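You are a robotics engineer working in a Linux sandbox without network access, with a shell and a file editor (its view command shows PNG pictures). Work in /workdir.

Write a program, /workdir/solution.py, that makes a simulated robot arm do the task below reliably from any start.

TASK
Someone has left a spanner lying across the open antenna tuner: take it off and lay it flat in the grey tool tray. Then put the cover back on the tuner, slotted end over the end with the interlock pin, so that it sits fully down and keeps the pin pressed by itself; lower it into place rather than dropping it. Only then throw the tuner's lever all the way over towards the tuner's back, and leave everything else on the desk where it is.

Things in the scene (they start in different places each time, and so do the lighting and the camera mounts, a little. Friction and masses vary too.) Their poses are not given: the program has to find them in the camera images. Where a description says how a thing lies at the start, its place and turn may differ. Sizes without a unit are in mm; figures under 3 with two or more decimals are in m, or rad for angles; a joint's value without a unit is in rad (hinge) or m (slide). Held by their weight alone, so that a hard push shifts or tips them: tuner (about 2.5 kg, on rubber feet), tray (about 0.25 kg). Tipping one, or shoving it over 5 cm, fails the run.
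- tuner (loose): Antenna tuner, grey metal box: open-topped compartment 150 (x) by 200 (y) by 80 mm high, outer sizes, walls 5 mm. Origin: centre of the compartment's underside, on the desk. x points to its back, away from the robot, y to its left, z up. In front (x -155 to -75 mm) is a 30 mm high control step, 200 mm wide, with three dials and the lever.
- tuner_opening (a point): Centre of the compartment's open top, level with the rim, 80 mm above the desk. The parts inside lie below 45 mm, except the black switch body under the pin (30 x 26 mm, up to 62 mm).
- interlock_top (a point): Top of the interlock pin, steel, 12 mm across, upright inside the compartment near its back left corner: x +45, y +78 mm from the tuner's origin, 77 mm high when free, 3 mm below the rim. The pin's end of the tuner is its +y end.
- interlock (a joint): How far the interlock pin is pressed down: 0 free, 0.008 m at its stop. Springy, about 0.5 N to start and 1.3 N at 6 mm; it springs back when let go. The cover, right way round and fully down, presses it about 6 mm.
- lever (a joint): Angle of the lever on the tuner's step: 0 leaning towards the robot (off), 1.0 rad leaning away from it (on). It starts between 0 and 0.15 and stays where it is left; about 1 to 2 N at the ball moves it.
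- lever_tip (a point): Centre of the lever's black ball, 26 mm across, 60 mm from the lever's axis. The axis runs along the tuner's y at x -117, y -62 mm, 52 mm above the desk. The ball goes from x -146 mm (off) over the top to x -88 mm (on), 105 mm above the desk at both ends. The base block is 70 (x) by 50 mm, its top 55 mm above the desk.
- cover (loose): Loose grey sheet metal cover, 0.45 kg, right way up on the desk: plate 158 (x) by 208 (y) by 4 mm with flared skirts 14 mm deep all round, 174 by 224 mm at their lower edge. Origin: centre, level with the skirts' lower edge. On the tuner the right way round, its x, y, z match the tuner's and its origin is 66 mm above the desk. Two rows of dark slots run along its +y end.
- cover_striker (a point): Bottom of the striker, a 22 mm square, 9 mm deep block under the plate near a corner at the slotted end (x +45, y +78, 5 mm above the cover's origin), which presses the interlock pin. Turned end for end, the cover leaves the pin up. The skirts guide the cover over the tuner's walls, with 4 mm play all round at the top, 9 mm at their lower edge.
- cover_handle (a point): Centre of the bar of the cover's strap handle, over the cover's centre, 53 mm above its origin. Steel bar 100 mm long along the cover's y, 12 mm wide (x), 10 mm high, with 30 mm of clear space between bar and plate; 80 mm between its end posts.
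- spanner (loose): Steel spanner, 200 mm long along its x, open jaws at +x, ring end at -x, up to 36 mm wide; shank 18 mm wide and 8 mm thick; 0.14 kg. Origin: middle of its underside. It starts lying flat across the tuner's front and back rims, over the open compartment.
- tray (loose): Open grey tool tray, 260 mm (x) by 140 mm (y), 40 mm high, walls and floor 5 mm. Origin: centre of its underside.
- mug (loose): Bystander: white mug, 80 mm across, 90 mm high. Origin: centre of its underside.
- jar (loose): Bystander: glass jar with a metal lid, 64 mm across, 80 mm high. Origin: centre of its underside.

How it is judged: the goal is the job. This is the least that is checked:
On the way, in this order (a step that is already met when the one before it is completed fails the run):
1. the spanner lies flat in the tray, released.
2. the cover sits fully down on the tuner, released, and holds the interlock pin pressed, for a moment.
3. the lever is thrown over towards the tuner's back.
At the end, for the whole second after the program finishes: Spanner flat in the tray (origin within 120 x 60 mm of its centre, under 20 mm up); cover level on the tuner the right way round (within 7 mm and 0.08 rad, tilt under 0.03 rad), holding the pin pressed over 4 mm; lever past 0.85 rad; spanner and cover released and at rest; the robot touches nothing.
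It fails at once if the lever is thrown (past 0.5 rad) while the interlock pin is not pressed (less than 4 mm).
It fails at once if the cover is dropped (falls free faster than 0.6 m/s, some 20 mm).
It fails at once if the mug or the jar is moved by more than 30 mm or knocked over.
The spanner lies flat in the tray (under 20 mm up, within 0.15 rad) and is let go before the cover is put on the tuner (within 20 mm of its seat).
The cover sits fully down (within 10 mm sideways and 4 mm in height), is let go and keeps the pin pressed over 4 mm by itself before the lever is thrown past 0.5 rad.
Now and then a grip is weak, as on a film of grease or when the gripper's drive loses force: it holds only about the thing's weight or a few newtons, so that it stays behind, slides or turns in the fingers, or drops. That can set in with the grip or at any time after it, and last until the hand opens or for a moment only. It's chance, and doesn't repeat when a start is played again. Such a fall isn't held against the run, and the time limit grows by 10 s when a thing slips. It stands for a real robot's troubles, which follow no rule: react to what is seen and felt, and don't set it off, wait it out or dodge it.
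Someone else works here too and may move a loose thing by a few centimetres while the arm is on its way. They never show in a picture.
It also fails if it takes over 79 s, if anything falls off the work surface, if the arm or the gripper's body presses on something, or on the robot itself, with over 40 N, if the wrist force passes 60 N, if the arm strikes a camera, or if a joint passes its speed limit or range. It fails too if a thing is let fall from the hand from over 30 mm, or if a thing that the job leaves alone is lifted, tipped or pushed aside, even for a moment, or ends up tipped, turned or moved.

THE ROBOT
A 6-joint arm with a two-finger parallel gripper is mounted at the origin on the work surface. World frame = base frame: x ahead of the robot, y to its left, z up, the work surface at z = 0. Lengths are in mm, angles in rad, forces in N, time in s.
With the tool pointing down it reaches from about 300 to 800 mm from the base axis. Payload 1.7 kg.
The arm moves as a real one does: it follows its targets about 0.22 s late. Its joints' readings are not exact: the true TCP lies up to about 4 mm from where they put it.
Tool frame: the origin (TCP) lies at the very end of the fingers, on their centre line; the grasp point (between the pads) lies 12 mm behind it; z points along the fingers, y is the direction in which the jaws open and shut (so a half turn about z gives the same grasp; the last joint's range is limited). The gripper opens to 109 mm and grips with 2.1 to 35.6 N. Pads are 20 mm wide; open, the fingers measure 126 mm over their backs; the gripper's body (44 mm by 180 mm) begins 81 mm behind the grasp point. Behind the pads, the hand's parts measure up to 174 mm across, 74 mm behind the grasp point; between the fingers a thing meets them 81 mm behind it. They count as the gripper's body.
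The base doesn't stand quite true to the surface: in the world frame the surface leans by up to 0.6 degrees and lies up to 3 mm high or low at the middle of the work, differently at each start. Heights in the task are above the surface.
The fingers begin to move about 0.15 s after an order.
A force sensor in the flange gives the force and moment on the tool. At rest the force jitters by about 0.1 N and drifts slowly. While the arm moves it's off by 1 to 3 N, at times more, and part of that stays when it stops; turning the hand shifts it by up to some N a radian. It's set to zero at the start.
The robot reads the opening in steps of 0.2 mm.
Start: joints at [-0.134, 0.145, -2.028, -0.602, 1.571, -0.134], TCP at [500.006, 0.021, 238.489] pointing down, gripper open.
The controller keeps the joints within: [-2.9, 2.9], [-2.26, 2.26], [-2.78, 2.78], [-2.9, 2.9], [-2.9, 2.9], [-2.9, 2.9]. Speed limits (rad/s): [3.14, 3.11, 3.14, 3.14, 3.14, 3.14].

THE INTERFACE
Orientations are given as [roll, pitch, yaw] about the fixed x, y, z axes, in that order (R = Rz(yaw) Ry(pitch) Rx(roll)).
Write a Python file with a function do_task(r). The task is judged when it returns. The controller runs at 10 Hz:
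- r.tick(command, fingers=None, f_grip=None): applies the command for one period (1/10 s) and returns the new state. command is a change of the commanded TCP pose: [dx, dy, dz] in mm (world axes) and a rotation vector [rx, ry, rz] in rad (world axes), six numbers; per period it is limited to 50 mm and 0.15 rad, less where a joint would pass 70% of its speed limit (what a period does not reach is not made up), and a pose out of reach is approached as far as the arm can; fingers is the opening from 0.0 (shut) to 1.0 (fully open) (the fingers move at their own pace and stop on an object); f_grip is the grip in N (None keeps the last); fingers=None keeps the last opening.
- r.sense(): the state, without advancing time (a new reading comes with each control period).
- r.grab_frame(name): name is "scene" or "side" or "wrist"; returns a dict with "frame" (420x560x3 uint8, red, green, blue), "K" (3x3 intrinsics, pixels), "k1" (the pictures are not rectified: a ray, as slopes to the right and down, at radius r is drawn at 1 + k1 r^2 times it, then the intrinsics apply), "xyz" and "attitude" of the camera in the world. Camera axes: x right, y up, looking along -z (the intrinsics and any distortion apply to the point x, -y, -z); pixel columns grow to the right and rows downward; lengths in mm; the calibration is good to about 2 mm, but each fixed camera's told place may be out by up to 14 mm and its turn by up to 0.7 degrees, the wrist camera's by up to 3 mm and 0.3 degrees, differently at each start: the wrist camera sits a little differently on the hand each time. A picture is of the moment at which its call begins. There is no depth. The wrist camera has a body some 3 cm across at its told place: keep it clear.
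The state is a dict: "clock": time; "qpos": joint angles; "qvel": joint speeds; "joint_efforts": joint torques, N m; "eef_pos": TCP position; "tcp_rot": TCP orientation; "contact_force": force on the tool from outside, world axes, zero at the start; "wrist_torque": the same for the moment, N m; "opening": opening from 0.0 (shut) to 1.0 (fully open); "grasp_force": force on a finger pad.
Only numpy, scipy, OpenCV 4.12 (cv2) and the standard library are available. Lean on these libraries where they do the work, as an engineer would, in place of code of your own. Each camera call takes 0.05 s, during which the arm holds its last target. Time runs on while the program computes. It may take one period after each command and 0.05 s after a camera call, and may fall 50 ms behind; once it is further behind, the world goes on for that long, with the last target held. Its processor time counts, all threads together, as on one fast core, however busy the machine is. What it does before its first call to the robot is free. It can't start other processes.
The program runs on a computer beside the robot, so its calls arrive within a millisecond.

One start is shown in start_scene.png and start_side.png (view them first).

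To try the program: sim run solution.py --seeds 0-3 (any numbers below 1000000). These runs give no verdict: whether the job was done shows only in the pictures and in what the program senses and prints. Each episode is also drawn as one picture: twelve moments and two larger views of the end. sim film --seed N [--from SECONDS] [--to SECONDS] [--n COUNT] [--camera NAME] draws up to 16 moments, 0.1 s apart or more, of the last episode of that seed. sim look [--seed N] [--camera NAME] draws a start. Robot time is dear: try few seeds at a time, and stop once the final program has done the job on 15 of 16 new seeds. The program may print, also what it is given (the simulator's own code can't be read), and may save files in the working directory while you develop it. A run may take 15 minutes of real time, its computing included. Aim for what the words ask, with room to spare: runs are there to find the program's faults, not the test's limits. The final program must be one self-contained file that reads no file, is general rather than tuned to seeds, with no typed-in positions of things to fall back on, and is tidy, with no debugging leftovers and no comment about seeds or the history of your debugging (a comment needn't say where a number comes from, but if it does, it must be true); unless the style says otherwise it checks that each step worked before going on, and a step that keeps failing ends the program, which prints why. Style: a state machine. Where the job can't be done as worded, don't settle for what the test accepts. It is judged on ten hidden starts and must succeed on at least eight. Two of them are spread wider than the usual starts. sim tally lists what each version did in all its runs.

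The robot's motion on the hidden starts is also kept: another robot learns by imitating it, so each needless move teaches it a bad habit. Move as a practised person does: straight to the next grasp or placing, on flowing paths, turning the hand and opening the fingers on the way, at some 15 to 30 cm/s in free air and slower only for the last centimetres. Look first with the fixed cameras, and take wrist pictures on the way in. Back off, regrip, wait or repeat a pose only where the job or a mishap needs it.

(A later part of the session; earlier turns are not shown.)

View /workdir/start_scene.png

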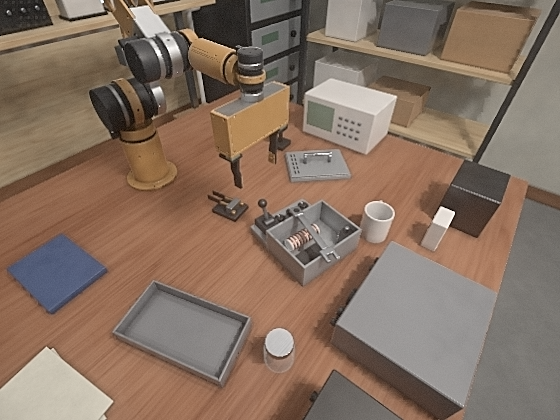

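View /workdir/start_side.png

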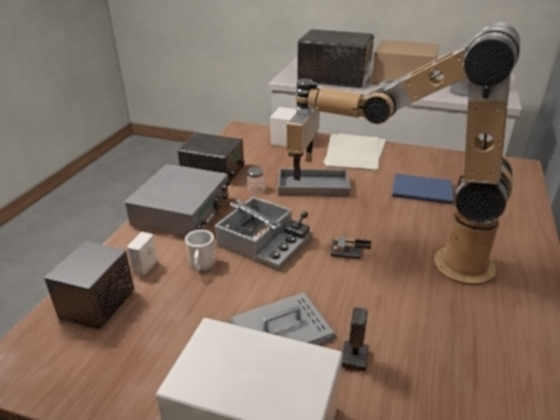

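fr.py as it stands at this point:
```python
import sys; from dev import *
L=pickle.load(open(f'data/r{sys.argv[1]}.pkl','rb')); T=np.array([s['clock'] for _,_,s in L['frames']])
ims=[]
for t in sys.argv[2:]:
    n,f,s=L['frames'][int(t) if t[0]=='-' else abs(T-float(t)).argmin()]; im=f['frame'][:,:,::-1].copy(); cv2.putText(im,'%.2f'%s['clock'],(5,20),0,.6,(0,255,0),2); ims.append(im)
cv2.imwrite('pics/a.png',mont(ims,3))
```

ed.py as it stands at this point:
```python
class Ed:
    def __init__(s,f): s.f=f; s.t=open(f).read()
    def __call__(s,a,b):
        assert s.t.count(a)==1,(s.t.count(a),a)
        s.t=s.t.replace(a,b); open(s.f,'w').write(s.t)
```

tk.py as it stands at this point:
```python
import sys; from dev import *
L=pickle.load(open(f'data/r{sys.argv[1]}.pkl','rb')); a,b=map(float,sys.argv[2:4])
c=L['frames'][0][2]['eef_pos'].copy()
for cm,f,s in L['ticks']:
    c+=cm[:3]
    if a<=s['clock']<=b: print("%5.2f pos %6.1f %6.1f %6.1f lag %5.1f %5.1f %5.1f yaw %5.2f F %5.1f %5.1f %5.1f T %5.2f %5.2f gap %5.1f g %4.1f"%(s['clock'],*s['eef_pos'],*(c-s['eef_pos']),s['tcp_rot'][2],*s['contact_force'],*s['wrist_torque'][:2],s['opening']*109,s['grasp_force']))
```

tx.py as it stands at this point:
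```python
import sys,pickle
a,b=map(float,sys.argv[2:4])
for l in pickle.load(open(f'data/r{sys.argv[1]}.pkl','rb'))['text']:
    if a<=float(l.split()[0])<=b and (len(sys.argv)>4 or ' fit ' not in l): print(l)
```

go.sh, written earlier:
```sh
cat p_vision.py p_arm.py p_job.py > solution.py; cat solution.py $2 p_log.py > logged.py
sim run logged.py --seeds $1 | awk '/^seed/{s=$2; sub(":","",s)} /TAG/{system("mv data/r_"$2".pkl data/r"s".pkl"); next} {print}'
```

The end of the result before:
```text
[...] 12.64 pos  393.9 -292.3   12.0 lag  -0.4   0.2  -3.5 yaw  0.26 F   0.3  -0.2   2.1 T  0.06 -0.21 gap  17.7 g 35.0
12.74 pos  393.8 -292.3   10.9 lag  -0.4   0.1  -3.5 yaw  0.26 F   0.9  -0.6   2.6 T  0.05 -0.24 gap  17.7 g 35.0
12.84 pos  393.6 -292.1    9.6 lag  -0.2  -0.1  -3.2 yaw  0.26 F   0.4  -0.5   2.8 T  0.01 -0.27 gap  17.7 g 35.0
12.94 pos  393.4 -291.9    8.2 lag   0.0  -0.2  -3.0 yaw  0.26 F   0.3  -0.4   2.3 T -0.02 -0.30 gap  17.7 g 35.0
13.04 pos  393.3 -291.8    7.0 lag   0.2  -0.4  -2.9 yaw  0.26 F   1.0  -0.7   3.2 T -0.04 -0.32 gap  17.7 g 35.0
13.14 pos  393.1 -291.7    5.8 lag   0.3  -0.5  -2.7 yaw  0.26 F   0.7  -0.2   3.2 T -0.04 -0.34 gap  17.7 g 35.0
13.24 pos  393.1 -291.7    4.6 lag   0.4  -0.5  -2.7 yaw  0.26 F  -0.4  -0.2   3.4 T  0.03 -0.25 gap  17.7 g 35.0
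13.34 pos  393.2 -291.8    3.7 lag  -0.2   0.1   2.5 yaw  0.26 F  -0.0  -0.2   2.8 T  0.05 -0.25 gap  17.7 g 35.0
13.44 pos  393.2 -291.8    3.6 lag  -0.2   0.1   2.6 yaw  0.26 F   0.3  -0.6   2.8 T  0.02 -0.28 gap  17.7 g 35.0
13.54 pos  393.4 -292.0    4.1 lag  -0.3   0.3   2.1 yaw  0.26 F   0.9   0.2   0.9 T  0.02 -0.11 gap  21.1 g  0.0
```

```bash
cd /workdir; python3 fr.py 11 1.24 1.49 10.14 35.8 36.15 36.5; python3 - <<'E'
import cv2
a=cv2.imread('pics/a.png'); cv2.imwrite('pics/a.png',cv2.resize(a,None,fx=1.15,fy=1.15,interpolation=cv2.INTER_CUBIC))
E
```

View /workdir/pics/a.png

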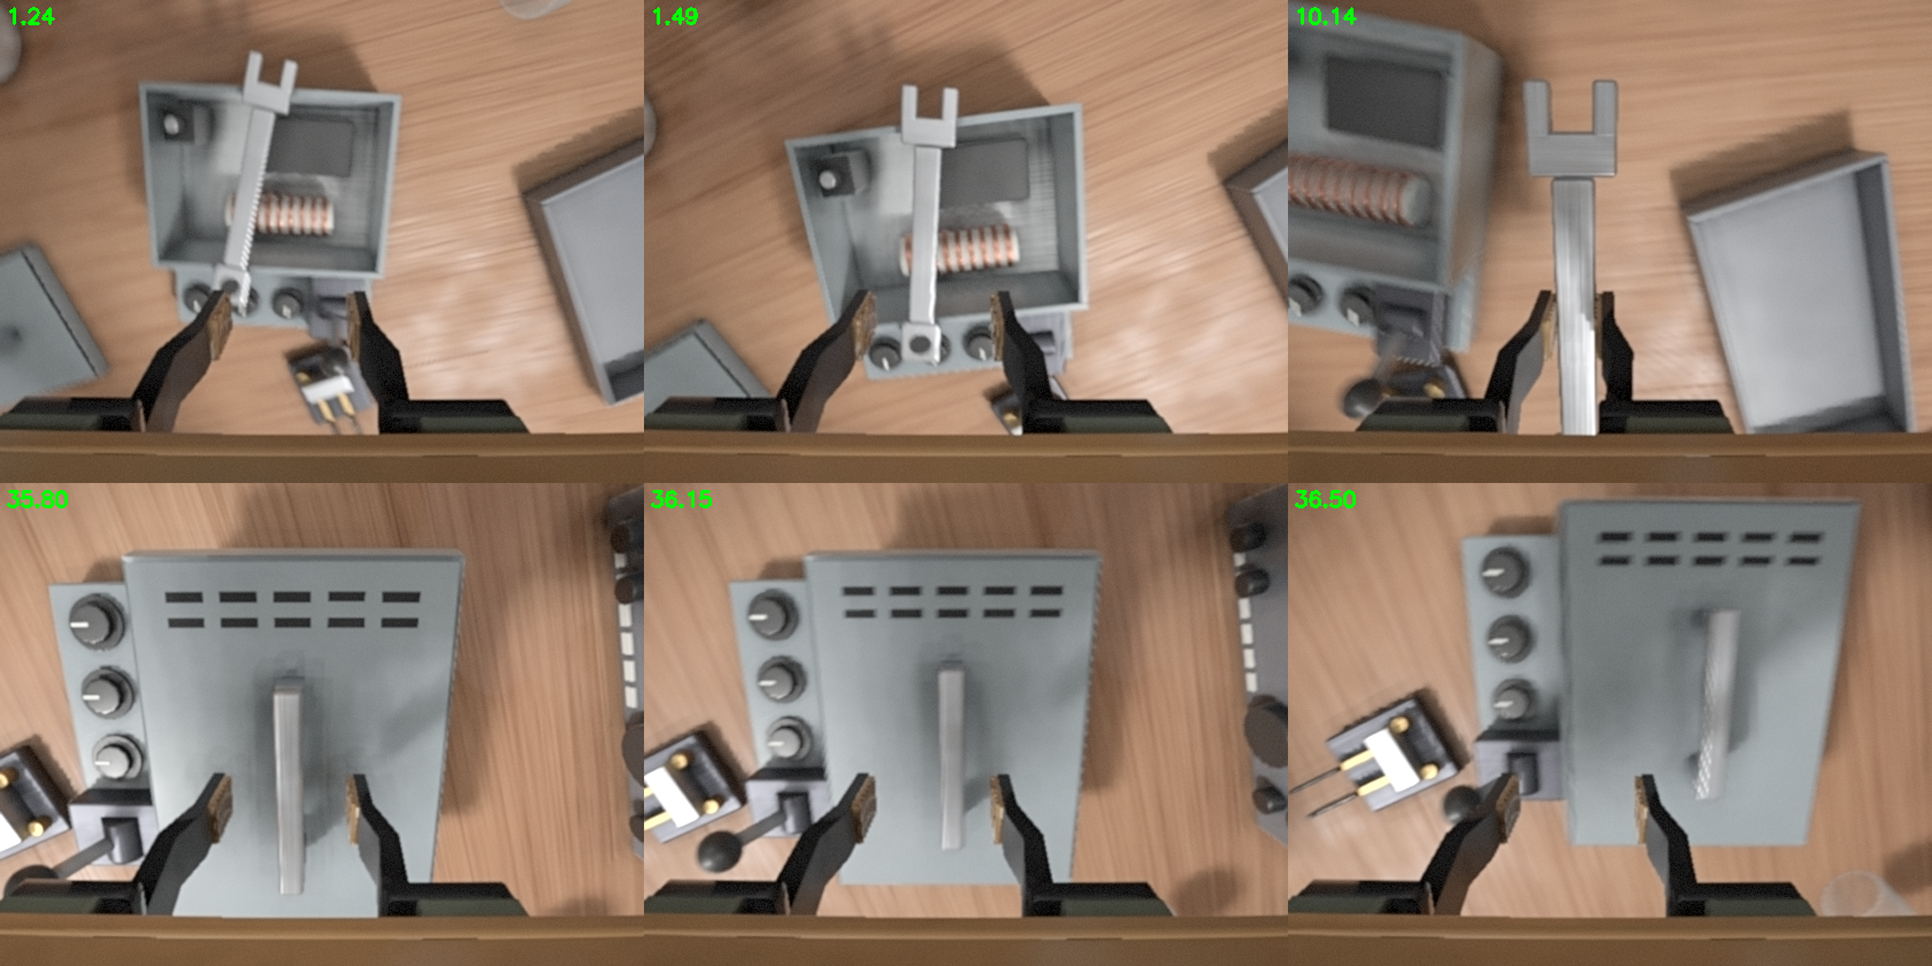

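```bash
cd /workdir; python3 - <<'E'
from ed import Ed
R=Ed('p_vision.py')
R("> 0.58:","> 0.54:")
R=Ed('p_job.py')
a=R.t.index("        self.release()\n        return self.throw_lever"); b=R.t.index("        def beside_ball")
R(R.t[a:b],'''        self.release()
        return self.check_cover

    def check_cover(self):
        """The pin is hidden now. It is pressed if the cover is level, fully down and the right way round."""
        view = self.look("wrist")
        fit = max((refine([view], COVER, guess, TUMBLED) for guess in (self.cover.pose, self.seat)), key=merit)
        if merit(fit) < MIN_SUPPORT or not self.is_seated(fit.pose) or slot_evidence(view, fit.pose) < 0:
            raise Setback("cover", "is not seen sitting fully down")
        self.cover.assume(fit.pose)
        self.track_control_step(view)
        return self.throw_lever

    def throw_lever(self):
        """Straddle the ball and push it over with one pad until its stop is felt."""
        def watch():
            view = self.look("wrist")
            self.cover.track(view, [])
            if displacement(self.cover.pose, self.tuner.pose) > MOVED:
                self.tuner.pose = self.on_desk(self.cover.pose)
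            self.track_control_step(view)

''')
R("        arm, verdicts = self.arm, []\n","        arm = self.arm\n")
R("        self.cover.assume(self.cover.pose)\n","")
R("        self.follow_seated_cover(view, self.cover.pose)\n        return self.throw_lever\n","        return self.throw_lever\n")
R('''        if not self.is_seated(self.cover.pose):
            return self.pick_cover
        return self.throw_lever
''','''        return self.throw_lever if self.is_seated(self.cover.pose) else self.pick_cover
''')
a=R.t.index("    def follow_seated_cover"); b=R.t.index("    def find_again")
R(R.t[a:b],'''    def track_load(self, view):
        """See how the load sits in the fingers, where it may slide and swing about the pads."""
        hand, load = self.arm.pose, self.load
        # With one end out of sight, the spanner shows a clear swing but not its exact pose.
        freedom = IN_HAND if load is self.cover else SLIDING
        fit = refine([view], load.model, load.pose, freedom)
        trusted = load is self.cover
        if fit.support < 0.6:
            poses = [compose(hand, compose(np.array([0, 0, 0, 0, swing, 0]), self.held))
                     for swing in np.linspace(-0.6, 0.6, 13)]
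            swung = max((refine([view], load.model, pose, freedom) for pose in poses), key=merit)
            if merit(swung) > merit(fit) + 0.15:
                fit, trusted = swung, True
        if trusted and merit(fit) > MIN_SUPPORT:
            self.held, load.pose = relative(hand, fit.pose), fit.pose

''')
R('''        self.taken_at = arm.pose
''','''        self.taken_at = arm.pose
        if thing is self.cover:
            thing.track(self.look("wrist"), [])
            if apart(aim(), arm.pose) > 15:
                raise Setback(thing.name, "is gripped off its middle")
''')
R('''        for period in range(1, 120):
''','''        patience = 5
        for period in range(1, 120):
''')
R('''< 5:
                    break
''','''< 5:
                    if thing.misses == 0 or patience == 0:
                        break
                    patience -= 1   # pictures get sharper as the hand slows
''')
E
cat > d3.py <<'E'


# development only: drop the spanner into the compartment; then mislead the program about cover and tuner
def _inject():
    S=set(); o=Job.place_spanner
    def place_spanner(j):
        if 's' not in S:
            S.add('s'); g=np.random.default_rng(int(abs(j.taken_at[0]*j.taken_at[1])/300)); S.add(g)
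            p=compose(j.on_desk(j.tuner.pose),level_pose((g.uniform(-35,35),g.uniform(-40,40),90),g.uniform(-1.2,1.2))); print('INJECT',relative(j.tuner.pose,p))
            j.arm.arch(p,135,120,120); j.finish(); j.arm.set_fingers(24); [j.arm.step() for _ in range(4)]; j.arm.set_fingers(0); j.finish(8)
        return o(j)
    Job.place_spanner=place_spanner
    st=Job.step
    def step(j):
        st(j)
        if 'c' not in S and apart(j.arm.pose,j.cover.pose)<120:
            S.add('c'); j.cover.pose=j.cover.pose+[25,-25,0,0,0,.2]; print('MISLEAD cover')
        if 't' not in S and j.load is j.cover and apart(j.arm.pose,j.tuner.pose)<150:
            S.add('t'); print('MISLEAD tuner',j.tuner.pose); j.tuner.pose=j.tuner.pose+[-20,20,0,0,0,.1]
    Job.step=step
_inject()
E
bash go.sh 12-17 d3.py
```

```text
seed 12: ran (33.61 s, 0.96 s of it while the program computed)
  peaks (forces smoothed over 0.04 s; joint_speed as a share of its limit): {'wrist_N': 17.89, 'joint_speed': 0.39}
  printed:
    INJECT [-11.195  -3.256  90.021   0.001   0.001   1.044]
     5.79 SETBACK [ 597.3   46.6  93.9 -0.000 -0.002  0.863] gap 6.9
    place_spanner: the spanner slipped out of the fingers
     7.44 fallen [ 598.5   46.1  81.8 -0.005  0.026  0.867] 0.74 1.00
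     7.44 in_tray False [  16.1  418.7  78.5  0.000  0.000  0.900]
    14.56 touch True [ 1.7 -1.4  0.7]
    14.86 in_tray True [   2.1   -1.2   5.0  0.000  0.001 -0.007]
    MISLEAD cover
    MISLEAD tuner [609.538  46.888   2.633  -0.002  -0.004  -0.182]
    23.81 touch True [ 3.   0.1 15.6]
    23.81 SETBACK [ 593.8   66.0 125.1  0.009 -0.001 -1.652] gap 11.8
    place_cover: the tuner stops the cover above its seat
    27.51 touch True [ 2.4 -0.4  2.2]
    31.11 touch True [ 0.3 -0.   0.2]
    32.11 lever 1.00 cover [   0.7    2.7   1.5 -0.012 -0.001 -0.003] [1]
    Done: spanner in the tray, cover seated, lever thrown.
seed 13: ran (25.61 s, 0.46 s of it while the program computed)
  peaks (forces smoothed over 0.04 s; joint_speed as a share of its limit): {'wrist_N': 17.26, 'joint_speed': 0.33}; upsets: ['tray was moved 32 mm at 7.2 s']
  printed:
    INJECT [12.181 -5.486 89.998  0.001 -0.     0.047]
     3.61 SETBACK [ 592.0   49.1  97.7 -0.003  0.005 -0.376] gap 2.8
    place_spanner: the spanner slipped out of the fingers
     3.91 in_tray False [-179.5 -409.1  79.4 -0.001 -0.002  2.827]
     9.71 touch True [ 0.8 -0.6  2.3]
    10.01 in_tray True [  -1.2    0.2   5.0  0.000 -0.000  3.131]
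    MISLEAD cover
    MISLEAD tuner [594.944  32.341   1.073  -0.001   0.     -0.131]
    19.51 touch True [ 1.6 -0.1  1. ]
    23.11 touch True [ 0.4 -0.   0.1]
    24.11 lever 0.98 cover [   1.6    0.3  -1.5 -0.024 -0.009 -0.002] [1]
    Done: spanner in the tray, cover seated, lever thrown.
seed 14: ran (56.73 s, 4.98 s of it while the program computed)
  peaks (forces smoothed over 0.04 s; joint_speed as a share of its limit): {'wrist_N': 20.79, 'joint_speed': 0.26}
  printed:
    INJECT [-28.516  29.63   90.173   0.      0.005  -0.195]
     3.62 SETBACK [ 584.5 -122.6  98.3  0.004  0.004  0.331] gap 2.9
    place_spanner: the spanner slipped out of the fingers
     3.92 in_tray False [ 121.3  231.8  79.3 -0.001 -0.002  0.323]
     6.08 SETBACK [ 582.6 -123.7  90.5  0.003  0.003  0.340] gap 8.0
    place_spanner: the spanner slipped out of the fingers
     7.62 fallen [ 583.9 -123.0  83.5 -0.007 -0.009  0.338] 0.74 1.00
     7.62 in_tray False [ 120.3  232.4  79.5  0.000  0.000  0.319]
    13.73 touch True [ 0.8 -0.4  3.5]
    14.03 in_tray True [   1.0   -0.6   5.0  0.000 -0.000 -0.014]
    MISLEAD cover
    MISLEAD tuner [ 580.992 -115.979    2.153    0.       0.001    0.228]
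    22.73 touch True [ 4.2 -1.7 14.2]
    22.73 SETBACK [ 566.4  -98.7 123.7  0.011 -0.010 -1.241] gap 11.8
    place_cover: the tuner stops the cover above its seat
    26.53 touch True [ 2.  -0.9  1.1]
    30.03 touch True [-1.1 -0.5  0.1]
    31.03 lever 0.46 cover [   3.0   -1.5   1.1 -0.018 -0.002 -0.008] [1]
    31.03 SETBACK [ 514.0 -192.8 170.9  0.002 -0.003 -1.336] gap 54.1
    throw_lever: the lever is not all the way over
    32.53 fallen [ 586.0 -115.0  69.6 -0.008 -0.022  0.228] 0.60 0.83
    35.88 touch True [-25.2  -8.9   1.1]
    36.88 lever 0.70 cover [   3.2   -1.0   0.7 -0.008 -0.024 -0.008] [1, 1]
    36.88 SETBACK [ 480.0 -204.4 171.9  0.002 -0.005 -1.337] gap 54.1
    throw_lever: the lever is not all the way over
    38.48 fallen [ 615.6  -99.6  69.6 -0.009 -0.012  0.326] 0.62 0.85
    41.61 touch True [-44.3 -17.9   1.1]
    42.61 lever 0.38 cover [   3.4   -0.0   0.8 -0.008 -0.020 -0.001] [1, 1, 1]
    42.61 SETBACK [ 499.2 -205.6 171.7  0.002 -0.005 -1.245] gap 54.1
    throw_lever: the lever is not all the way over
    44.31 fallen [ 628.5  -92.9  69.7 -0.009  0.003  0.371] 0.60 0.85
    47.50 touch True [-43.7 -20.2   1. ]
    48.50 lever 0.38 cover [   3.3   -0.1   1.4 -0.010 -0.010  0.001] [1, 1, 1, 1]
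    48.50 SETBACK [ 516.9 -204.3 171.6  0.002 -0.005 -1.200] gap 54.1
    throw_lever: the lever is not all the way over
    50.20 fallen [ 641.0  -85.6  70.2 -0.015  0.014  0.418] 0.60 0.85
    53.33 touch True [-42.8 -22.4   1. ]
    54.33 lever 0.38 cover [   3.0   -0.6   2.1 -0.018  0.006 -0.000] [1, 1, 1, 1, 1]
    54.33 SETBACK [ 534.5 -202.0 171.6  0.001 -0.005 -1.153] gap 54.1
    throw_lever: the lever is not all the way over
    Giving up after 5 tries: the lever is not all the way over.
seed 15: ran (26.27 s, 0.47 s of it while the program computed)
  peaks (forces smoothed over 0.04 s; joint_speed as a share of its limit): {'wrist_N': 17.33, 'joint_speed': 0.51}
  printed:
    INJECT [-16.806  10.874  90.066  -0.003   0.002  -1.001]
     3.72 SETBACK [ 590.3 -127.4  93.7 -0.001  0.006 -0.348] gap 3.1
    place_spanner: the spanner slipped out of the fingers
     4.02 in_tray False [ 222.3  170.8  80.3  0.000  0.000 -0.668]
     9.42 touch True [ 1.5 -1.1 -0.2]
     9.72 in_tray True [   0.3    3.2   5.0  0.000  0.000 -0.025]
    MISLEAD cover
    MISLEAD tuner [600.217 -91.871  -2.616  -0.     -0.004  -0.263]
    20.02 touch True [ 1.8 -0.3  1.3]
    23.77 touch True [ 0.4 -0.1  0.2]
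    24.77 lever 1.00 cover [  -1.3    1.3   2.7  0.002 -0.004  0.004] [1]
    Done: spanner in the tray, cover seated, lever thrown.
seed 16: ran (32.0 s, 0.95 s of it while the program computed)
  peaks (forces smoothed over 0.04 s; joint_speed as a share of its limit): {'wrist_N': 18.97, 'joint_speed': 0.28}; upsets: ['tray was moved 20 mm at 11.1 s']
  printed:
    INJECT [-11.741  -7.668  90.011   0.001   0.001   0.179]
     4.88 SETBACK [ 619.2   48.5  94.2 -0.000 -0.002  0.100] gap 6.9
    place_spanner: the spanner slipped out of the fingers
     6.53 fallen [ 619.1   47.1  83.4 -0.003  0.005  0.098] 0.76 1.00
     6.53 in_tray False [ 357.7  287.4  79.9  0.000  0.000 -0.302]
    13.50 touch True [0.4 0.  3.1]
    13.80 in_tray True [   0.8   -0.5   5.0  0.000 -0.000 -0.010]
    MISLEAD cover
    MISLEAD tuner [631.717  54.999   3.457   0.     -0.001  -0.08 ]
    22.00 touch True [ 2.7 -0.3 15.8]
    22.00 SETBACK [ 613.7   75.7 125.6 -0.008 -0.002  1.586] gap 11.8
    place_cover: the tuner stops the cover above its seat
    25.80 touch True [ 2.4 -0.1  1.1]
    29.50 touch True [ 1.4 -0.2  0.2]
    30.50 lever 1.02 cover [   1.6    1.2   0.8 -0.007 -0.005  0.000] [1]
    Done: spanner in the tray, cover seated, lever thrown.
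seed 17: ran (28.88 s, 0.43 s of it while the program computed)
  peaks (forces smoothed over 0.04 s; joint_speed as a share of its limit): {'wrist_N': 18.77, 'joint_speed': 0.53}
  printed:
    INJECT [ 15.259 -26.48   89.97    0.001   0.001   0.493]
     5.18 SETBACK [ 582.7  -95.9  92.3 -0.000 -0.002  0.424] gap 6.9
    place_spanner: the spanner slipped out of the fingers
     5.48 in_tray False [  67.7 -267.3  79.8 -0.000 -0.001 -2.351]
    10.83 touch True [ 1.4 -0.9 -1.2]
    11.13 in_tray True [  -1.6   -4.1   5.0 -0.000  0.001  3.131]
    MISLEAD cover
    MISLEAD tuner [568.51  -68.797   1.222   0.     -0.     -0.068]
    19.18 touch True [ 4.6 -0.6 14.4]
    19.18 SETBACK [ 552.5  -48.7 123.0 -0.015  0.001  1.605] gap 11.8
    place_cover: the tuner stops the cover above its seat
    22.88 touch True [ 2.1 -0.6  1.7]
    26.38 touch True [-1.  -0.1  0.1]
    27.38 lever 0.98 cover [   2.3    0.3   1.3  0.013 -0.001 -0.006] [1]
    Done: spanner in the tray, cover seated, lever thrown.
seed 12 drawn, picture: /workdir/pics/film_53_12.png
seed 13 drawn, picture: /workdir/pics/film_53_13.png
seed 14 drawn, picture: /workdir/pics/film_53_14.png
seed 15 drawn, picture: /workdir/pics/film_53_15.png
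seed 16 drawn, picture: /workdir/pics/film_53_16.png
seed 17 drawn, picture: /workdir/pics/film_53_17.png
6 run
```

```bash
cd /workdir; python3 fr.py 14 31.03 27.0 32.4; python3 tk.py 14 2.4 3.8; python3 tk.py 14 4.6 6.2;python3 tk.py 13 2.8 3.8; python3 tk.py 15 2.9 3.8; python3 tx.py 14 6 6.6 all;python3 tx.py 12 5.8 6.3 all
```

View /workdir/pics/a.png

```text
 2.42 pos  588.3 -123.7   88.2 lag  -1.0   0.1  -9.2 yaw  0.34 F  -0.4   1.2   0.3 T  0.01 -0.00 gap  54.1 g  0.0
 2.52 pos  587.9 -123.7   83.6 lag  -0.7   0.0  -4.8 yaw  0.34 F   0.3   0.3  -0.4 T -0.01  0.00 gap  54.1 g  0.0
 2.62 pos  587.8 -123.7   81.3 lag  -0.5   0.0  -2.5 yaw  0.34 F   0.2   0.3   0.0 T  0.00 -0.00 gap  54.1 g  0.0
 2.73 pos  587.9 -123.8   80.6 lag  -0.6   0.1  -1.7 yaw  0.34 F  -0.1  -0.1  -0.3 T  0.00 -0.00 gap  50.6 g  0.0
 2.83 pos  588.0 -123.8   80.4 lag  -0.7   0.1  -1.6 yaw  0.34 F   0.1  -0.2   0.2 T  0.00 -0.01 gap  36.9 g  0.0
 2.92 pos  588.0 -123.8   80.2 lag  -0.7   0.1  -1.4 yaw  0.34 F  -0.3   0.2  -0.3 T -0.01  0.00 gap  21.5 g  0.0
 3.02 pos  588.0 -123.8   80.1 lag  -0.7   0.1  -1.3 yaw  0.34 F  -0.7   0.2   1.7 T -0.00  0.07 gap  17.7 g 35.0
 3.12 pos  587.9 -123.8   80.1 lag  -0.7   0.1  -1.3 yaw  0.34 F  -0.1   0.1   1.0 T -0.04 -0.01 gap  17.9 g 20.8
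 3.23 pos  588.0 -123.8   80.1 lag  -0.7   0.1  -0.2 yaw  0.34 F  -0.2   0.2   1.2 T -0.01  0.01 gap  17.9 g 12.3
 3.33 pos  587.9 -123.8   80.1 lag  -0.6   0.1   6.7 yaw  0.34 F  -0.4   0.1   1.1 T -0.00  0.00 gap  17.9 g 12.2
 3.42 pos  587.6 -123.7   80.5 lag  -0.4   0.0  20.0 yaw  0.34 F   0.7   0.0  -1.1 T -0.04 -0.07 gap  17.9 g 12.2
 3.52 pos  585.2 -122.9   85.1 lag   0.2   0.7  31.6 yaw  0.34 F   0.5  -0.2  -2.3 T -0.03 -0.02 gap  17.7 g 12.1
 3.62 pos  584.5 -122.6   98.3 lag  -6.2   5.8  30.9 yaw  0.33 F  -0.5   0.0  -1.1 T -0.02 -0.03 gap   2.9 g  0.0
 3.73 pos  584.2 -122.6  114.7 lag  -5.9   5.7  14.5 yaw  0.31 F   0.8  -0.5  -0.9 T -0.03 -0.02 gap   0.5 g  0.0
 4.62 pos  583.3 -121.0  103.7 lag   1.4  -2.4 -12.2 yaw  0.33 F  -0.2   0.4  -0.4 T -0.01 -0.00 gap  54.1 g  0.0
 4.72 pos  584.5 -122.3   98.3 lag   0.1  -1.1 -12.7 yaw  0.34 F   0.2   0.5  -0.3 T -0.01 -0.00 gap  54.1 g  0.0
 4.83 pos  585.8 -123.3   93.6 lag  -1.2  -0.2 -12.4 yaw  0.34 F   0.4  -0.2  -0.1 T  0.01  0.00 gap  54.1 g  0.0
 4.92 pos  586.8 -123.8   89.0 lag  -2.2   0.4  -9.7 yaw  0.34 F   0.5   0.5   0.0 T -0.00  0.01 gap  54.1 g  0.0
 5.03 pos  586.5 -123.9   84.7 lag  -1.9   0.4  -5.7 yaw  0.34 F  -0.7   0.2  -0.0 T  0.02  0.00 gap  54.1 g  0.0
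 5.12 pos  585.8 -123.7   81.9 lag  -1.2   0.2  -2.9 yaw  0.34 F   0.5   0.5   0.1 T  0.00  0.01 gap  54.1 g  0.0
 5.22 pos  585.6 -123.7   80.9 lag  -1.0   0.2  -1.9 yaw  0.34 F   0.6   0.2  -0.2 T -0.01  0.01 gap  50.6 g  0.0
 5.33 pos  585.6 -123.7   80.7 lag  -0.9   0.2  -1.7 yaw  0.34 F   0.2   0.1  -0.3 T -0.00 -0.01 gap  36.9 g  0.0
 5.42 pos  585.4 -123.6   80.4 lag  -0.8   0.1  -1.4 yaw  0.34 F   0.2  -0.1  -0.5 T -0.01  0.00 gap  21.5 g  0.0
 5.53 pos  585.4 -123.6   80.4 lag  -0.8   0.2  -1.4 yaw  0.34 F   0.3  -0.3   1.0 T  0.03  0.09 gap  17.7 g 35.0
 5.62 pos  585.4 -123.6   80.4 lag  -0.8   0.2  -1.4 yaw  0.34 F   0.3  -0.3   1.1 T  0.03  0.11 gap  17.7 g 35.0
 5.72 pos  585.4 -123.6   80.3 lag  -0.8   0.2  -0.2 yaw  0.34 F   1.2  -0.5   0.3 T -0.03 -0.04 gap  17.9 g  8.1
 5.83 pos  585.4 -123.6   80.3 lag  -0.8   0.2   6.6 yaw  0.34 F   0.8  -0.9   0.1 T -0.02 -0.00 gap  17.9 g  7.8
 5.92 pos  584.9 -123.5   80.6 lag  -1.0  -1.4  20.0 yaw  0.34 F   0.6  -0.8  -0.9 T -0.01 -0.06 gap  17.9 g  7.8
 6.08 pos  582.6 -123.7   90.5 lag  -2.2  -8.3  26.9 yaw  0.34 F   0.1   0.8  -0.5 T  0.03 -0.02 gap   8.0 g  0.0
 6.17 pos  581.8 -126.5  102.2 lag  -1.4  -5.5  15.2 yaw  0.34 F   0.9   1.7  -1.0 T -0.01 -0.01 gap   1.0 g  0.0
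 2.81 pos  594.7   49.0   79.7 lag  -0.7   0.1  -1.5 yaw -0.38 F   1.2   1.4   1.5 T  0.02  0.04 gap  36.9 g  0.0
 2.91 pos  594.7   49.1   79.5 lag  -0.6   0.0  -1.3 yaw -0.38 F   1.3   1.5   1.0 T -0.00  0.03 gap  21.5 g  0.0
 3.01 pos  594.7   49.0   79.5 lag  -0.7   0.1  -1.3 yaw -0.38 F   0.9   1.4   2.4 T  0.03  0.16 gap  17.5 g 35.0
 3.11 pos  594.7   49.0   79.5 lag  -0.7   0.1  -1.3 yaw -0.38 F   0.6   1.4   2.9 T  0.02  0.19 gap  17.5 g 35.0
 3.21 pos  594.7   49.0   79.4 lag  -0.7   0.1  -0.1 yaw -0.38 F   1.6   1.6   1.8 T  0.06 -0.02 gap  17.9 g  7.7
 3.31 pos  594.7   49.0   79.4 lag  -0.7   0.1   6.8 yaw -0.38 F   1.5   1.8   1.7 T  0.06 -0.02 gap  18.0 g  7.5
 3.41 pos  594.2   49.0   79.7 lag  -0.2   0.1  20.2 yaw -0.38 F   2.2   1.6  -0.6 T  0.01 -0.07 gap  17.9 g  7.5
 3.51 pos  591.7   49.1   84.6 lag   2.8  -1.1  31.6 yaw -0.38 F   0.8   1.8  -0.7 T  0.05 -0.02 gap  17.7 g  7.5
 3.61 pos  592.0   49.1   97.7 lag   4.7  -5.3  31.2 yaw -0.38 F   1.1   1.7  -0.3 T  0.01  0.01 gap   2.8 g  0.0
 3.71 pos  594.0   49.0  112.5 lag   2.8  -5.1  16.3 yaw -0.35 F   0.1   2.0  -0.5 T  0.01 -0.02 gap   0.5 g  0.0
 2.92 pos  593.3 -128.2   75.9 lag  -0.7   0.1  -1.5 yaw -0.34 F   0.2  -0.5   1.3 T  0.03 -0.03 gap  36.9 g  0.0
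 3.02 pos  593.3 -128.2   75.7 lag  -0.7   0.1  -1.3 yaw -0.34 F   0.7  -0.7   1.5 T  0.03 -0.04 gap  21.5 g  0.0
 3.12 pos  593.3 -128.3   75.7 lag  -0.7   0.2  -1.3 yaw -0.34 F   0.0  -0.8   2.3 T  0.09  0.08 gap  17.7 g 35.0
 3.22 pos  593.3 -128.3   75.7 lag  -0.7   0.2  -1.3 yaw -0.34 F   0.5  -0.5   1.7 T  0.03  0.02 gap  17.7 g 26.2
 3.32 pos  593.3 -128.3   75.6 lag  -0.7   0.2  -0.1 yaw -0.34 F   0.8  -0.7   1.3 T  0.05 -0.03 gap  18.0 g  5.2
 3.42 pos  593.3 -128.3   75.6 lag  -0.7   0.2   6.6 yaw -0.34 F   0.5  -0.3   0.6 T  0.04 -0.02 gap  18.0 g  5.0
 3.52 pos  592.9 -128.2   75.9 lag  -0.3   0.1  19.9 yaw -0.34 F   0.7  -1.1   0.3 T  0.03 -0.09 gap  18.0 g  5.0
 3.62 pos  590.7 -127.5   80.9 lag   1.8  -0.3  31.9 yaw -0.34 F   0.2   0.7  -1.1 T  0.03 -0.01 gap  17.9 g  5.0
 3.72 pos  590.3 -127.4   93.7 lag   2.0   1.5  33.1 yaw -0.35 F  -0.8   1.0   0.5 T  0.01  0.01 gap   3.1 g  0.0
 6.38       fit 1 spanner [ 583.2 -123.6  82.0 -0.001 -0.002  0.343] 0.63 0.61
 6.38       fit 1 spanner [ 579.4 -115.7  82.0 -0.001 -0.002  0.181] 0.20 0.56
```

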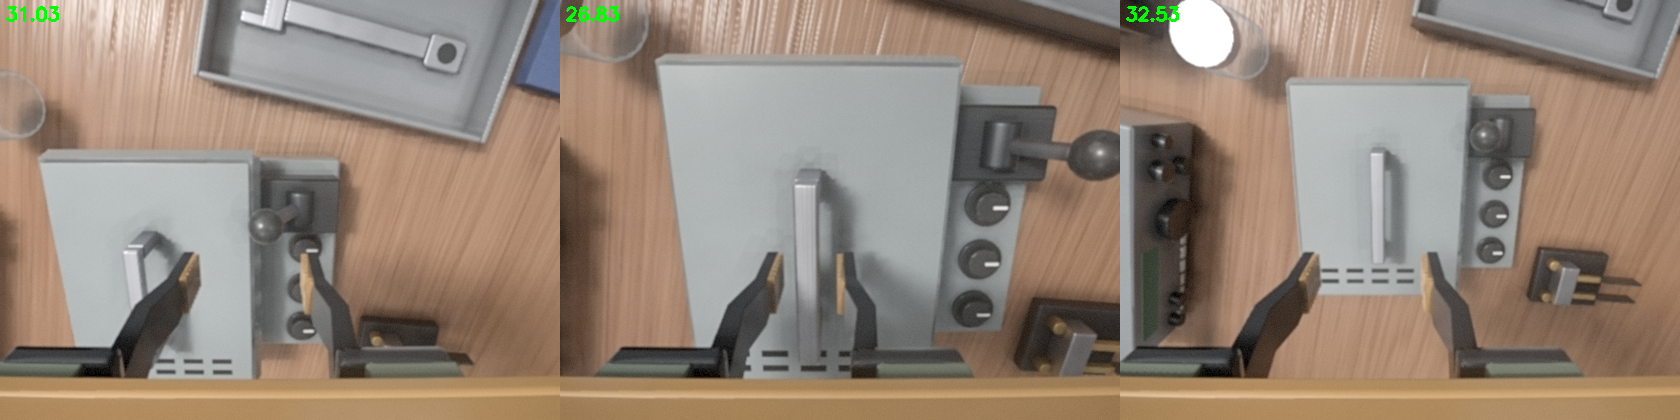

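```bash
cd /workdir; python3 - <<'E'
from ed import Ed
R=Ed('p_vision.py')
R(R.t[R.t.index("\n\ndef lever_angle"):],"")
R=Ed('p_job.py')
a=R.t.index("    def throw_lever"); b=R.t.index("    def find_spanner")
R(R.t[a:b],'''    def throw_lever(self):
        """Come down behind the ball with the fingers shut, and push until the lever's stop is felt."""
        def watch():
            view = self.look("wrist")
            self.cover.track(view, [])
            if displacement(self.cover.pose, self.tuner.pose) > MOVED:
                self.tuner.pose = self.on_desk(self.cover.pose)
            self.track_control_step(view)
            if arm.pose[Z] > self.desk + CLEAR_HEIGHT - 8:
                arm.set_fingers(0, GRIP)

        def behind_ball(angle, clearance=0.0):
            offset = (BALL_RADIUS + FINGER_THICKNESS + clearance, 0, 8)
            return level_pose(to_world(self.tuner.pose, ball_centre(angle) - offset),
                              self.tuner.pose[YAW] + quarter_turn)

        arm = self.arm
        quarter_turn = np.copysign(np.pi / 2, arm.sent[YAW] - self.tuner.pose[YAW])
        self.approach(self.cover, lambda: behind_ball(0, 11) + up(32), watch, leave=26, arrive=0)
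        if self.advance(behind_ball(0, 11), 120, force=2 * TOUCH_FORCE, blend=0.15):
            raise Setback("lever", "cannot be reached")

        backwards, end = rotation(self.tuner.pose)[:, 0], behind_ball(1)
        for speed in (100, 2 * CREEP_SPEED):   # a stiff spot on the way gets a second, slow push
            touched = self.advance(end, speed, backwards, feel=5, force=TOUCH_FORCE + 1, early_force=10)
            short = (end - arm.pose)[:3] @ backwards > 5
            if not short:
                break
        arm.move(arm.goal - level_pose(8 * backwards, 0))
        self.step()
        arm.move(arm.goal + up(50), RISE_SPEED)
        self.finish()
        if short or not touched:
            raise Setback("lever", "was not felt to reach its stop")
        return None

    # States of recovery

    def regrip(self):
        """Open and close again on a load that has not been lifted yet."""
        load = self.load
        self.arm.move(self.taken_at)
        self.release()
        self.close_on(load)
        return self.place_cover if load is self.cover else self.place_spanner

''')
R('''"lever": self.find_cover, "desk": self.survey_desk}''','''"lever": self.find_cover, "grip": self.regrip,
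                    "desk": self.survey_desk}''')
R("OPEN_GAP = 54.0         # clears the shank, the handle and the ball, and fits in the tray","FINGER_THICKNESS = 8.5\nOPEN_GAP = 54.0         # clears the shank and the handle, and fits in the tray")
a=R.t.index("    def step(self)"); b=R.t.index("    def finish")
R(R.t[a:b],'''    def step(self):
        """Run one period, feeling whether the load is still firmly in the fingers."""
        arm = self.arm
        arm.step()
        if not self.load:
            return
        squeeze = arm.state["grasp_force"]
        if squeeze > 0.3 and arm.gap > 3:
            self.load.pose = compose(arm.pose, self.held)
        elif arm.gap < self.load.width - 4:
            lost, self.load = self.load, None
            arm.set_fingers(OPEN_GAP)
            arm.halt((0, 0, 15))
            raise Setback(lost.name, "slipped out of the fingers")
        if squeeze < GRIP / 2 and np.linalg.norm((arm.sent - self.taken_at)[:3]) < 8:
            arm.set_fingers(OPEN_GAP)
            arm.halt((0, 0, 0))
            raise Setback("grip", f"on the {self.load.name} went weak")

''')
a=R.t.index("\n        arm.set_fingers(0, GRIP)\n        for period"); b=R.t.index("        # Closing has")
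R(R.t[a:b],'''        self.close_on(thing)

    def close_on(self, thing):
        arm = self.arm
        arm.set_fingers(0, GRIP)
        for period in range(15):
            gap = arm.gap
            self.step()
            if period >= 3 and abs(arm.gap - gap) < 0.5:
                break
        self.taken_at = arm.pose
        if abs(arm.gap - thing.width) > 4:
            raise Setback(thing.name, "is not between the fingers")
        if thing is self.cover:
            thing.track(self.look("wrist"), [])
            if apart(compose(thing.pose, thing.grasp), arm.pose) > 15:
                raise Setback(thing.name, "is gripped off its middle")
''')
R('''along its own vertical, close on it and check the grip."""''','''along its own vertical and close on it."""''')
R("merit(stayed) > 0.65","merit(stayed) > 0.57")
R('''            if next(pictures) % 2 == 0 or self.arm.time_left < 0.6:
                view = self.look("wrist")
                self.track_load(view)
                if apart(self.arm.pose, self.tuner.pose) < 50:
                    self.track_control_step(view)
            else:
                self.check_tuner_from_afar()

        pictures = count()
''','''            wrist_turn, arriving = next(turns), self.arm.time_left < ARRIVING
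            if wrist_turn or arriving:
                self.track_load(self.look("wrist"))
            if not wrist_turn or arriving:
                self.check_tuner_from_afar()

        def too_high():
            return self.arm.pose[Z] > self.hand_for(self.seat)[Z] + 7

        turns = cycle((True, False))
''')
R('''        if touched and self.arm.pose[Z] > self.hand_for(self.seat)[Z] + 7:
            raise Setback("tuner", "stops the cover above its seat")
''','''        if touched and too_high():
            self.track_load(self.look("wrist"))   # the cover may only have slid down in the fingers
            if too_high():
                raise Setback("tuner", "stops the cover above its seat")
''')
R("arriving = arm.time_left < 0.35","arriving = arm.time_left < ARRIVING")
R("arm.time_left > 0.45","arm.time_left > ARRIVING + PERIOD")
R("MAX_SETBACKS = 4 ","ARRIVING = 0.35         # seconds before a travel ends, when the next stroke may blend in\nMAX_SETBACKS = 4 ")
R('''np.array([0, 0, 0, 0, swing, 0]), self.held))
                     for swing in np.linspace(-0.6, 0.6, 13)]''','''np.array([0, 0, -slide, 0, swing, 0]), self.held))
                     for swing in np.linspace(-0.6, 0.6, 13) for slide in slides]''')
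R("freedom = IN_HAND if load is self.cover else SLIDING","freedom, slides = (IN_HAND, (0, 6, 12)) if load is self.cover else (SLIDING, (0,))")
R('''    def find_tuner(self):
        self.rise_to(LOOK_HEIGHT)''','''    def find_tuner(self):
        self.rise_to(LOOK_HEIGHT - 40)''')
R=Ed('p_vision.py'); R("import count","import cycle")
R=Ed('p_dbg.py'); R("after(None,'lever_angle',lambda r,*a:P('lever %.2f'%r,","after(Job,'throw_lever',lambda r,*a:P(")
R=Ed('d3.py'); R("(g.uniform(-35,35),g.uniform(-40,40),90),g.uniform(-1.2,1.2)","(g.uniform(30,50),g.uniform(-25,25),90),g.uniform(-1.2,1.2)")
R("S.add('s'); g=","g="); R("j.finish(); j.arm.set_fingers(24)","j.finish(); S.add('s'); j.arm.set_fingers(24)")
E
bash go.sh 18-22 d3.py
```

```text
seed 18: ran (32.73 s, 1.13 s of it while the program computed)
  peaks (forces smoothed over 0.04 s; joint_speed as a share of its limit): {'wrist_N': 20.03, 'joint_speed': 0.4}; upsets: ['tray was moved 35 mm at 11.5 s']
  printed:
    INJECT [41.086 24.61  90.054  0.001 -0.001 -0.728]
     5.61 SETBACK [ 621.8   -8.7  93.0 -0.000 -0.002 -0.969] gap 0.9
    place_spanner: the spanner slipped out of the fingers
     7.26 fallen [ 621.0   -8.6  84.7 -0.001 -0.007 -0.964] 0.70 1.00
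     7.26 in_tray False [ -16.6 -303.0  80.5  0.000  0.000  2.522]
    13.93 touch True [ 1.6 -0.8 -0.2]
    14.23 in_tray True [  -0.9   -4.7   5.0 -0.001  0.001  3.139]
    MISLEAD cover
    MISLEAD tuner [575.509 -22.73    1.41    0.001  -0.003  -0.241]
    23.06 touch True [ 3.2 -0.8 15.2]
    23.06 SETBACK [ 558.7   -4.4 123.8  0.010 -0.002 -1.712] gap 11.8
    place_cover: the tuner stops the cover above its seat
    26.58 touch True [ 2.1 -0.3  1.7]
    30.38 touch True [ 1.4 -0.3  0.2]
    31.28 cover [   2.4    0.1   0.8 -0.017 -0.027 -0.003] [1]
    Done: spanner in the tray, cover seated, lever thrown.
seed 19: ran (23.6 s, 9.85 s of it while the program computed)
  peaks (forces smoothed over 0.04 s; joint_speed as a share of its limit): {'wrist_N': 2.24, 'joint_speed': 0.32}
  printed:
    INJECT [47.018  4.864 89.832 -0.002  0.003 -0.507]
     5.41 SETBACK [ 665.6  -57.5  90.0 -0.000 -0.002 -0.768] gap 0.9
    place_spanner: the spanner slipped out of the fingers
     7.06 fallen [ 645.4  -52.5  55.7  0.001 -0.265 -1.098] 0.43 1.00
     7.06 SETBACK [ 663.4  -57.1 228.2 -0.001 -0.001 -0.768] gap 54.1
    find_spanner: the spanner cannot be found
    10.09 fallen [ 636.1  -37.8  29.9  0.001 -0.274 -1.097] 0.42 1.00
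    10.09 SETBACK [ 647.1  -52.7 230.9  0.000 -0.003 -0.767] gap 54.1
    find_spanner: the spanner cannot be found
    13.03 fallen [ 642.1   38.7  63.8 -0.001  0.712 -1.839] 0.38 0.78
    13.03 SETBACK [ 637.2  -38.5 230.3  0.000 -0.003 -0.767] gap 54.1
    find_spanner: the spanner cannot be found
    16.40 fallen [ 554.8  -37.7  68.1  0.004 -0.048  1.296] 0.45 0.95
    19.62 fallen [ 564.7 -142.8  70.4 -0.000  0.019  2.872] 0.33 0.90
    19.62 SETBACK [ 556.0  -36.6 229.0 -0.002 -0.000 -0.767] gap 54.1
    find_spanner: the spanner cannot be found
    Giving up after 5 tries: the spanner cannot be found.
seed 20: ran (33.22 s, 1.02 s of it while the program computed)
  peaks (forces smoothed over 0.04 s; joint_speed as a share of its limit): {'wrist_N': 18.12, 'joint_speed': 0.53}; upsets: ['tray was moved 26 mm at 13.5 s']
  printed:
    INJECT [ 36.626 -22.789  89.874   0.001   0.003   0.31 ]
     5.04 SETBACK [ 658.6  -64.6  93.8 -0.000 -0.002  0.282] gap 0.9
    place_spanner: the spanner slipped out of the fingers
     6.69 fallen [ 648.4  -63.7  69.2 -0.013 -0.329  0.309] 0.73 1.00
     6.69 in_tray False [-213.3  333.6  65.5  0.000 -0.325 -2.504]
    11.72 touch False [ 3.   0.8 -7.3]
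    15.97 touch True [1.  0.2 1.2]
    16.27 in_tray True [  -1.2   -0.1   5.0 -0.000  0.000  3.138]
    MISLEAD cover
    MISLEAD tuner [622.438 -40.769   2.804  -0.     -0.003  -0.028]
    27.07 touch True [ 1.9 -0.3  0.4]
    30.88 touch True [ 1.6 -0.   0.2]
    31.77 cover [   1.5    0.6   1.6 -0.002  0.005 -0.001] [1]
    Done: spanner in the tray, cover seated, lever thrown.
seed 21: ran (30.54 s, 0.99 s of it while the program computed)
  peaks (forces smoothed over 0.04 s; joint_speed as a share of its limit): {'wrist_N': 20.49, 'joint_speed': 0.48}
  printed:
    INJECT [46.877 10.614 90.088  0.002  0.    -1.185]
     6.12 SETBACK [ 668.0  143.6  92.9  0.000 -0.002 -1.123] gap 0.9
    place_spanner: the spanner slipped out of the fingers
     7.77 fallen [ 668.0  144.0  81.4 -0.001 -0.011 -1.119] 0.67 1.00
     7.77 in_tray False [ 426.7  264.4  79.1  0.000  0.000 -1.468]
    14.74 touch True [ 1.1 -2.1  6.9]
    15.04 in_tray True [   1.1   -1.1   5.0  0.000 -0.001 -0.014]
    MISLEAD cover
    MISLEAD tuner [620.989 129.634   2.07   -0.002   0.002   0.061]
    24.49 touch True [2.5 0.2 0.2]
    28.19 touch True [ 0.5 -0.   0.2]
    29.09 cover [  -1.9    2.4   1.9 -0.003  0.017 -0.001] [1]
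    Done: spanner in the tray, cover seated, lever thrown.
seed 22: stopped at 11.14 s: the force at the wrist passed 60 N (11.14 s, 2.23 s of it while the program computed)
  peaks (forces smoothed over 0.04 s; joint_speed as a share of its limit): {'wrist_N': 60.35, 'joint_speed': 0.39}
  printed:
    INJECT [39.031  3.302 89.936  0.002 -0.     0.979]
     5.54 SETBACK [ 675.7    3.6  91.2 -0.001 -0.002  1.087] gap 0.9
    place_spanner: the spanner slipped out of the fingers
     7.19 fallen [ 654.0   -9.8  -7.5  0.005  0.550 -1.987] 0.47 1.00
     7.19 in_tray False [ 279.5  275.9  -8.5  0.000  0.547 -2.236]
seed 18 drawn, picture: /workdir/pics/film_58_18.png
seed 19 drawn, picture: /workdir/pics/film_58_19.png
seed 20 drawn, picture: /workdir/pics/film_58_20.png
seed 21 drawn, picture: /workdir/pics/film_58_21.png
seed 22 drawn, picture: /workdir/pics/film_58_22.png
5 run
```

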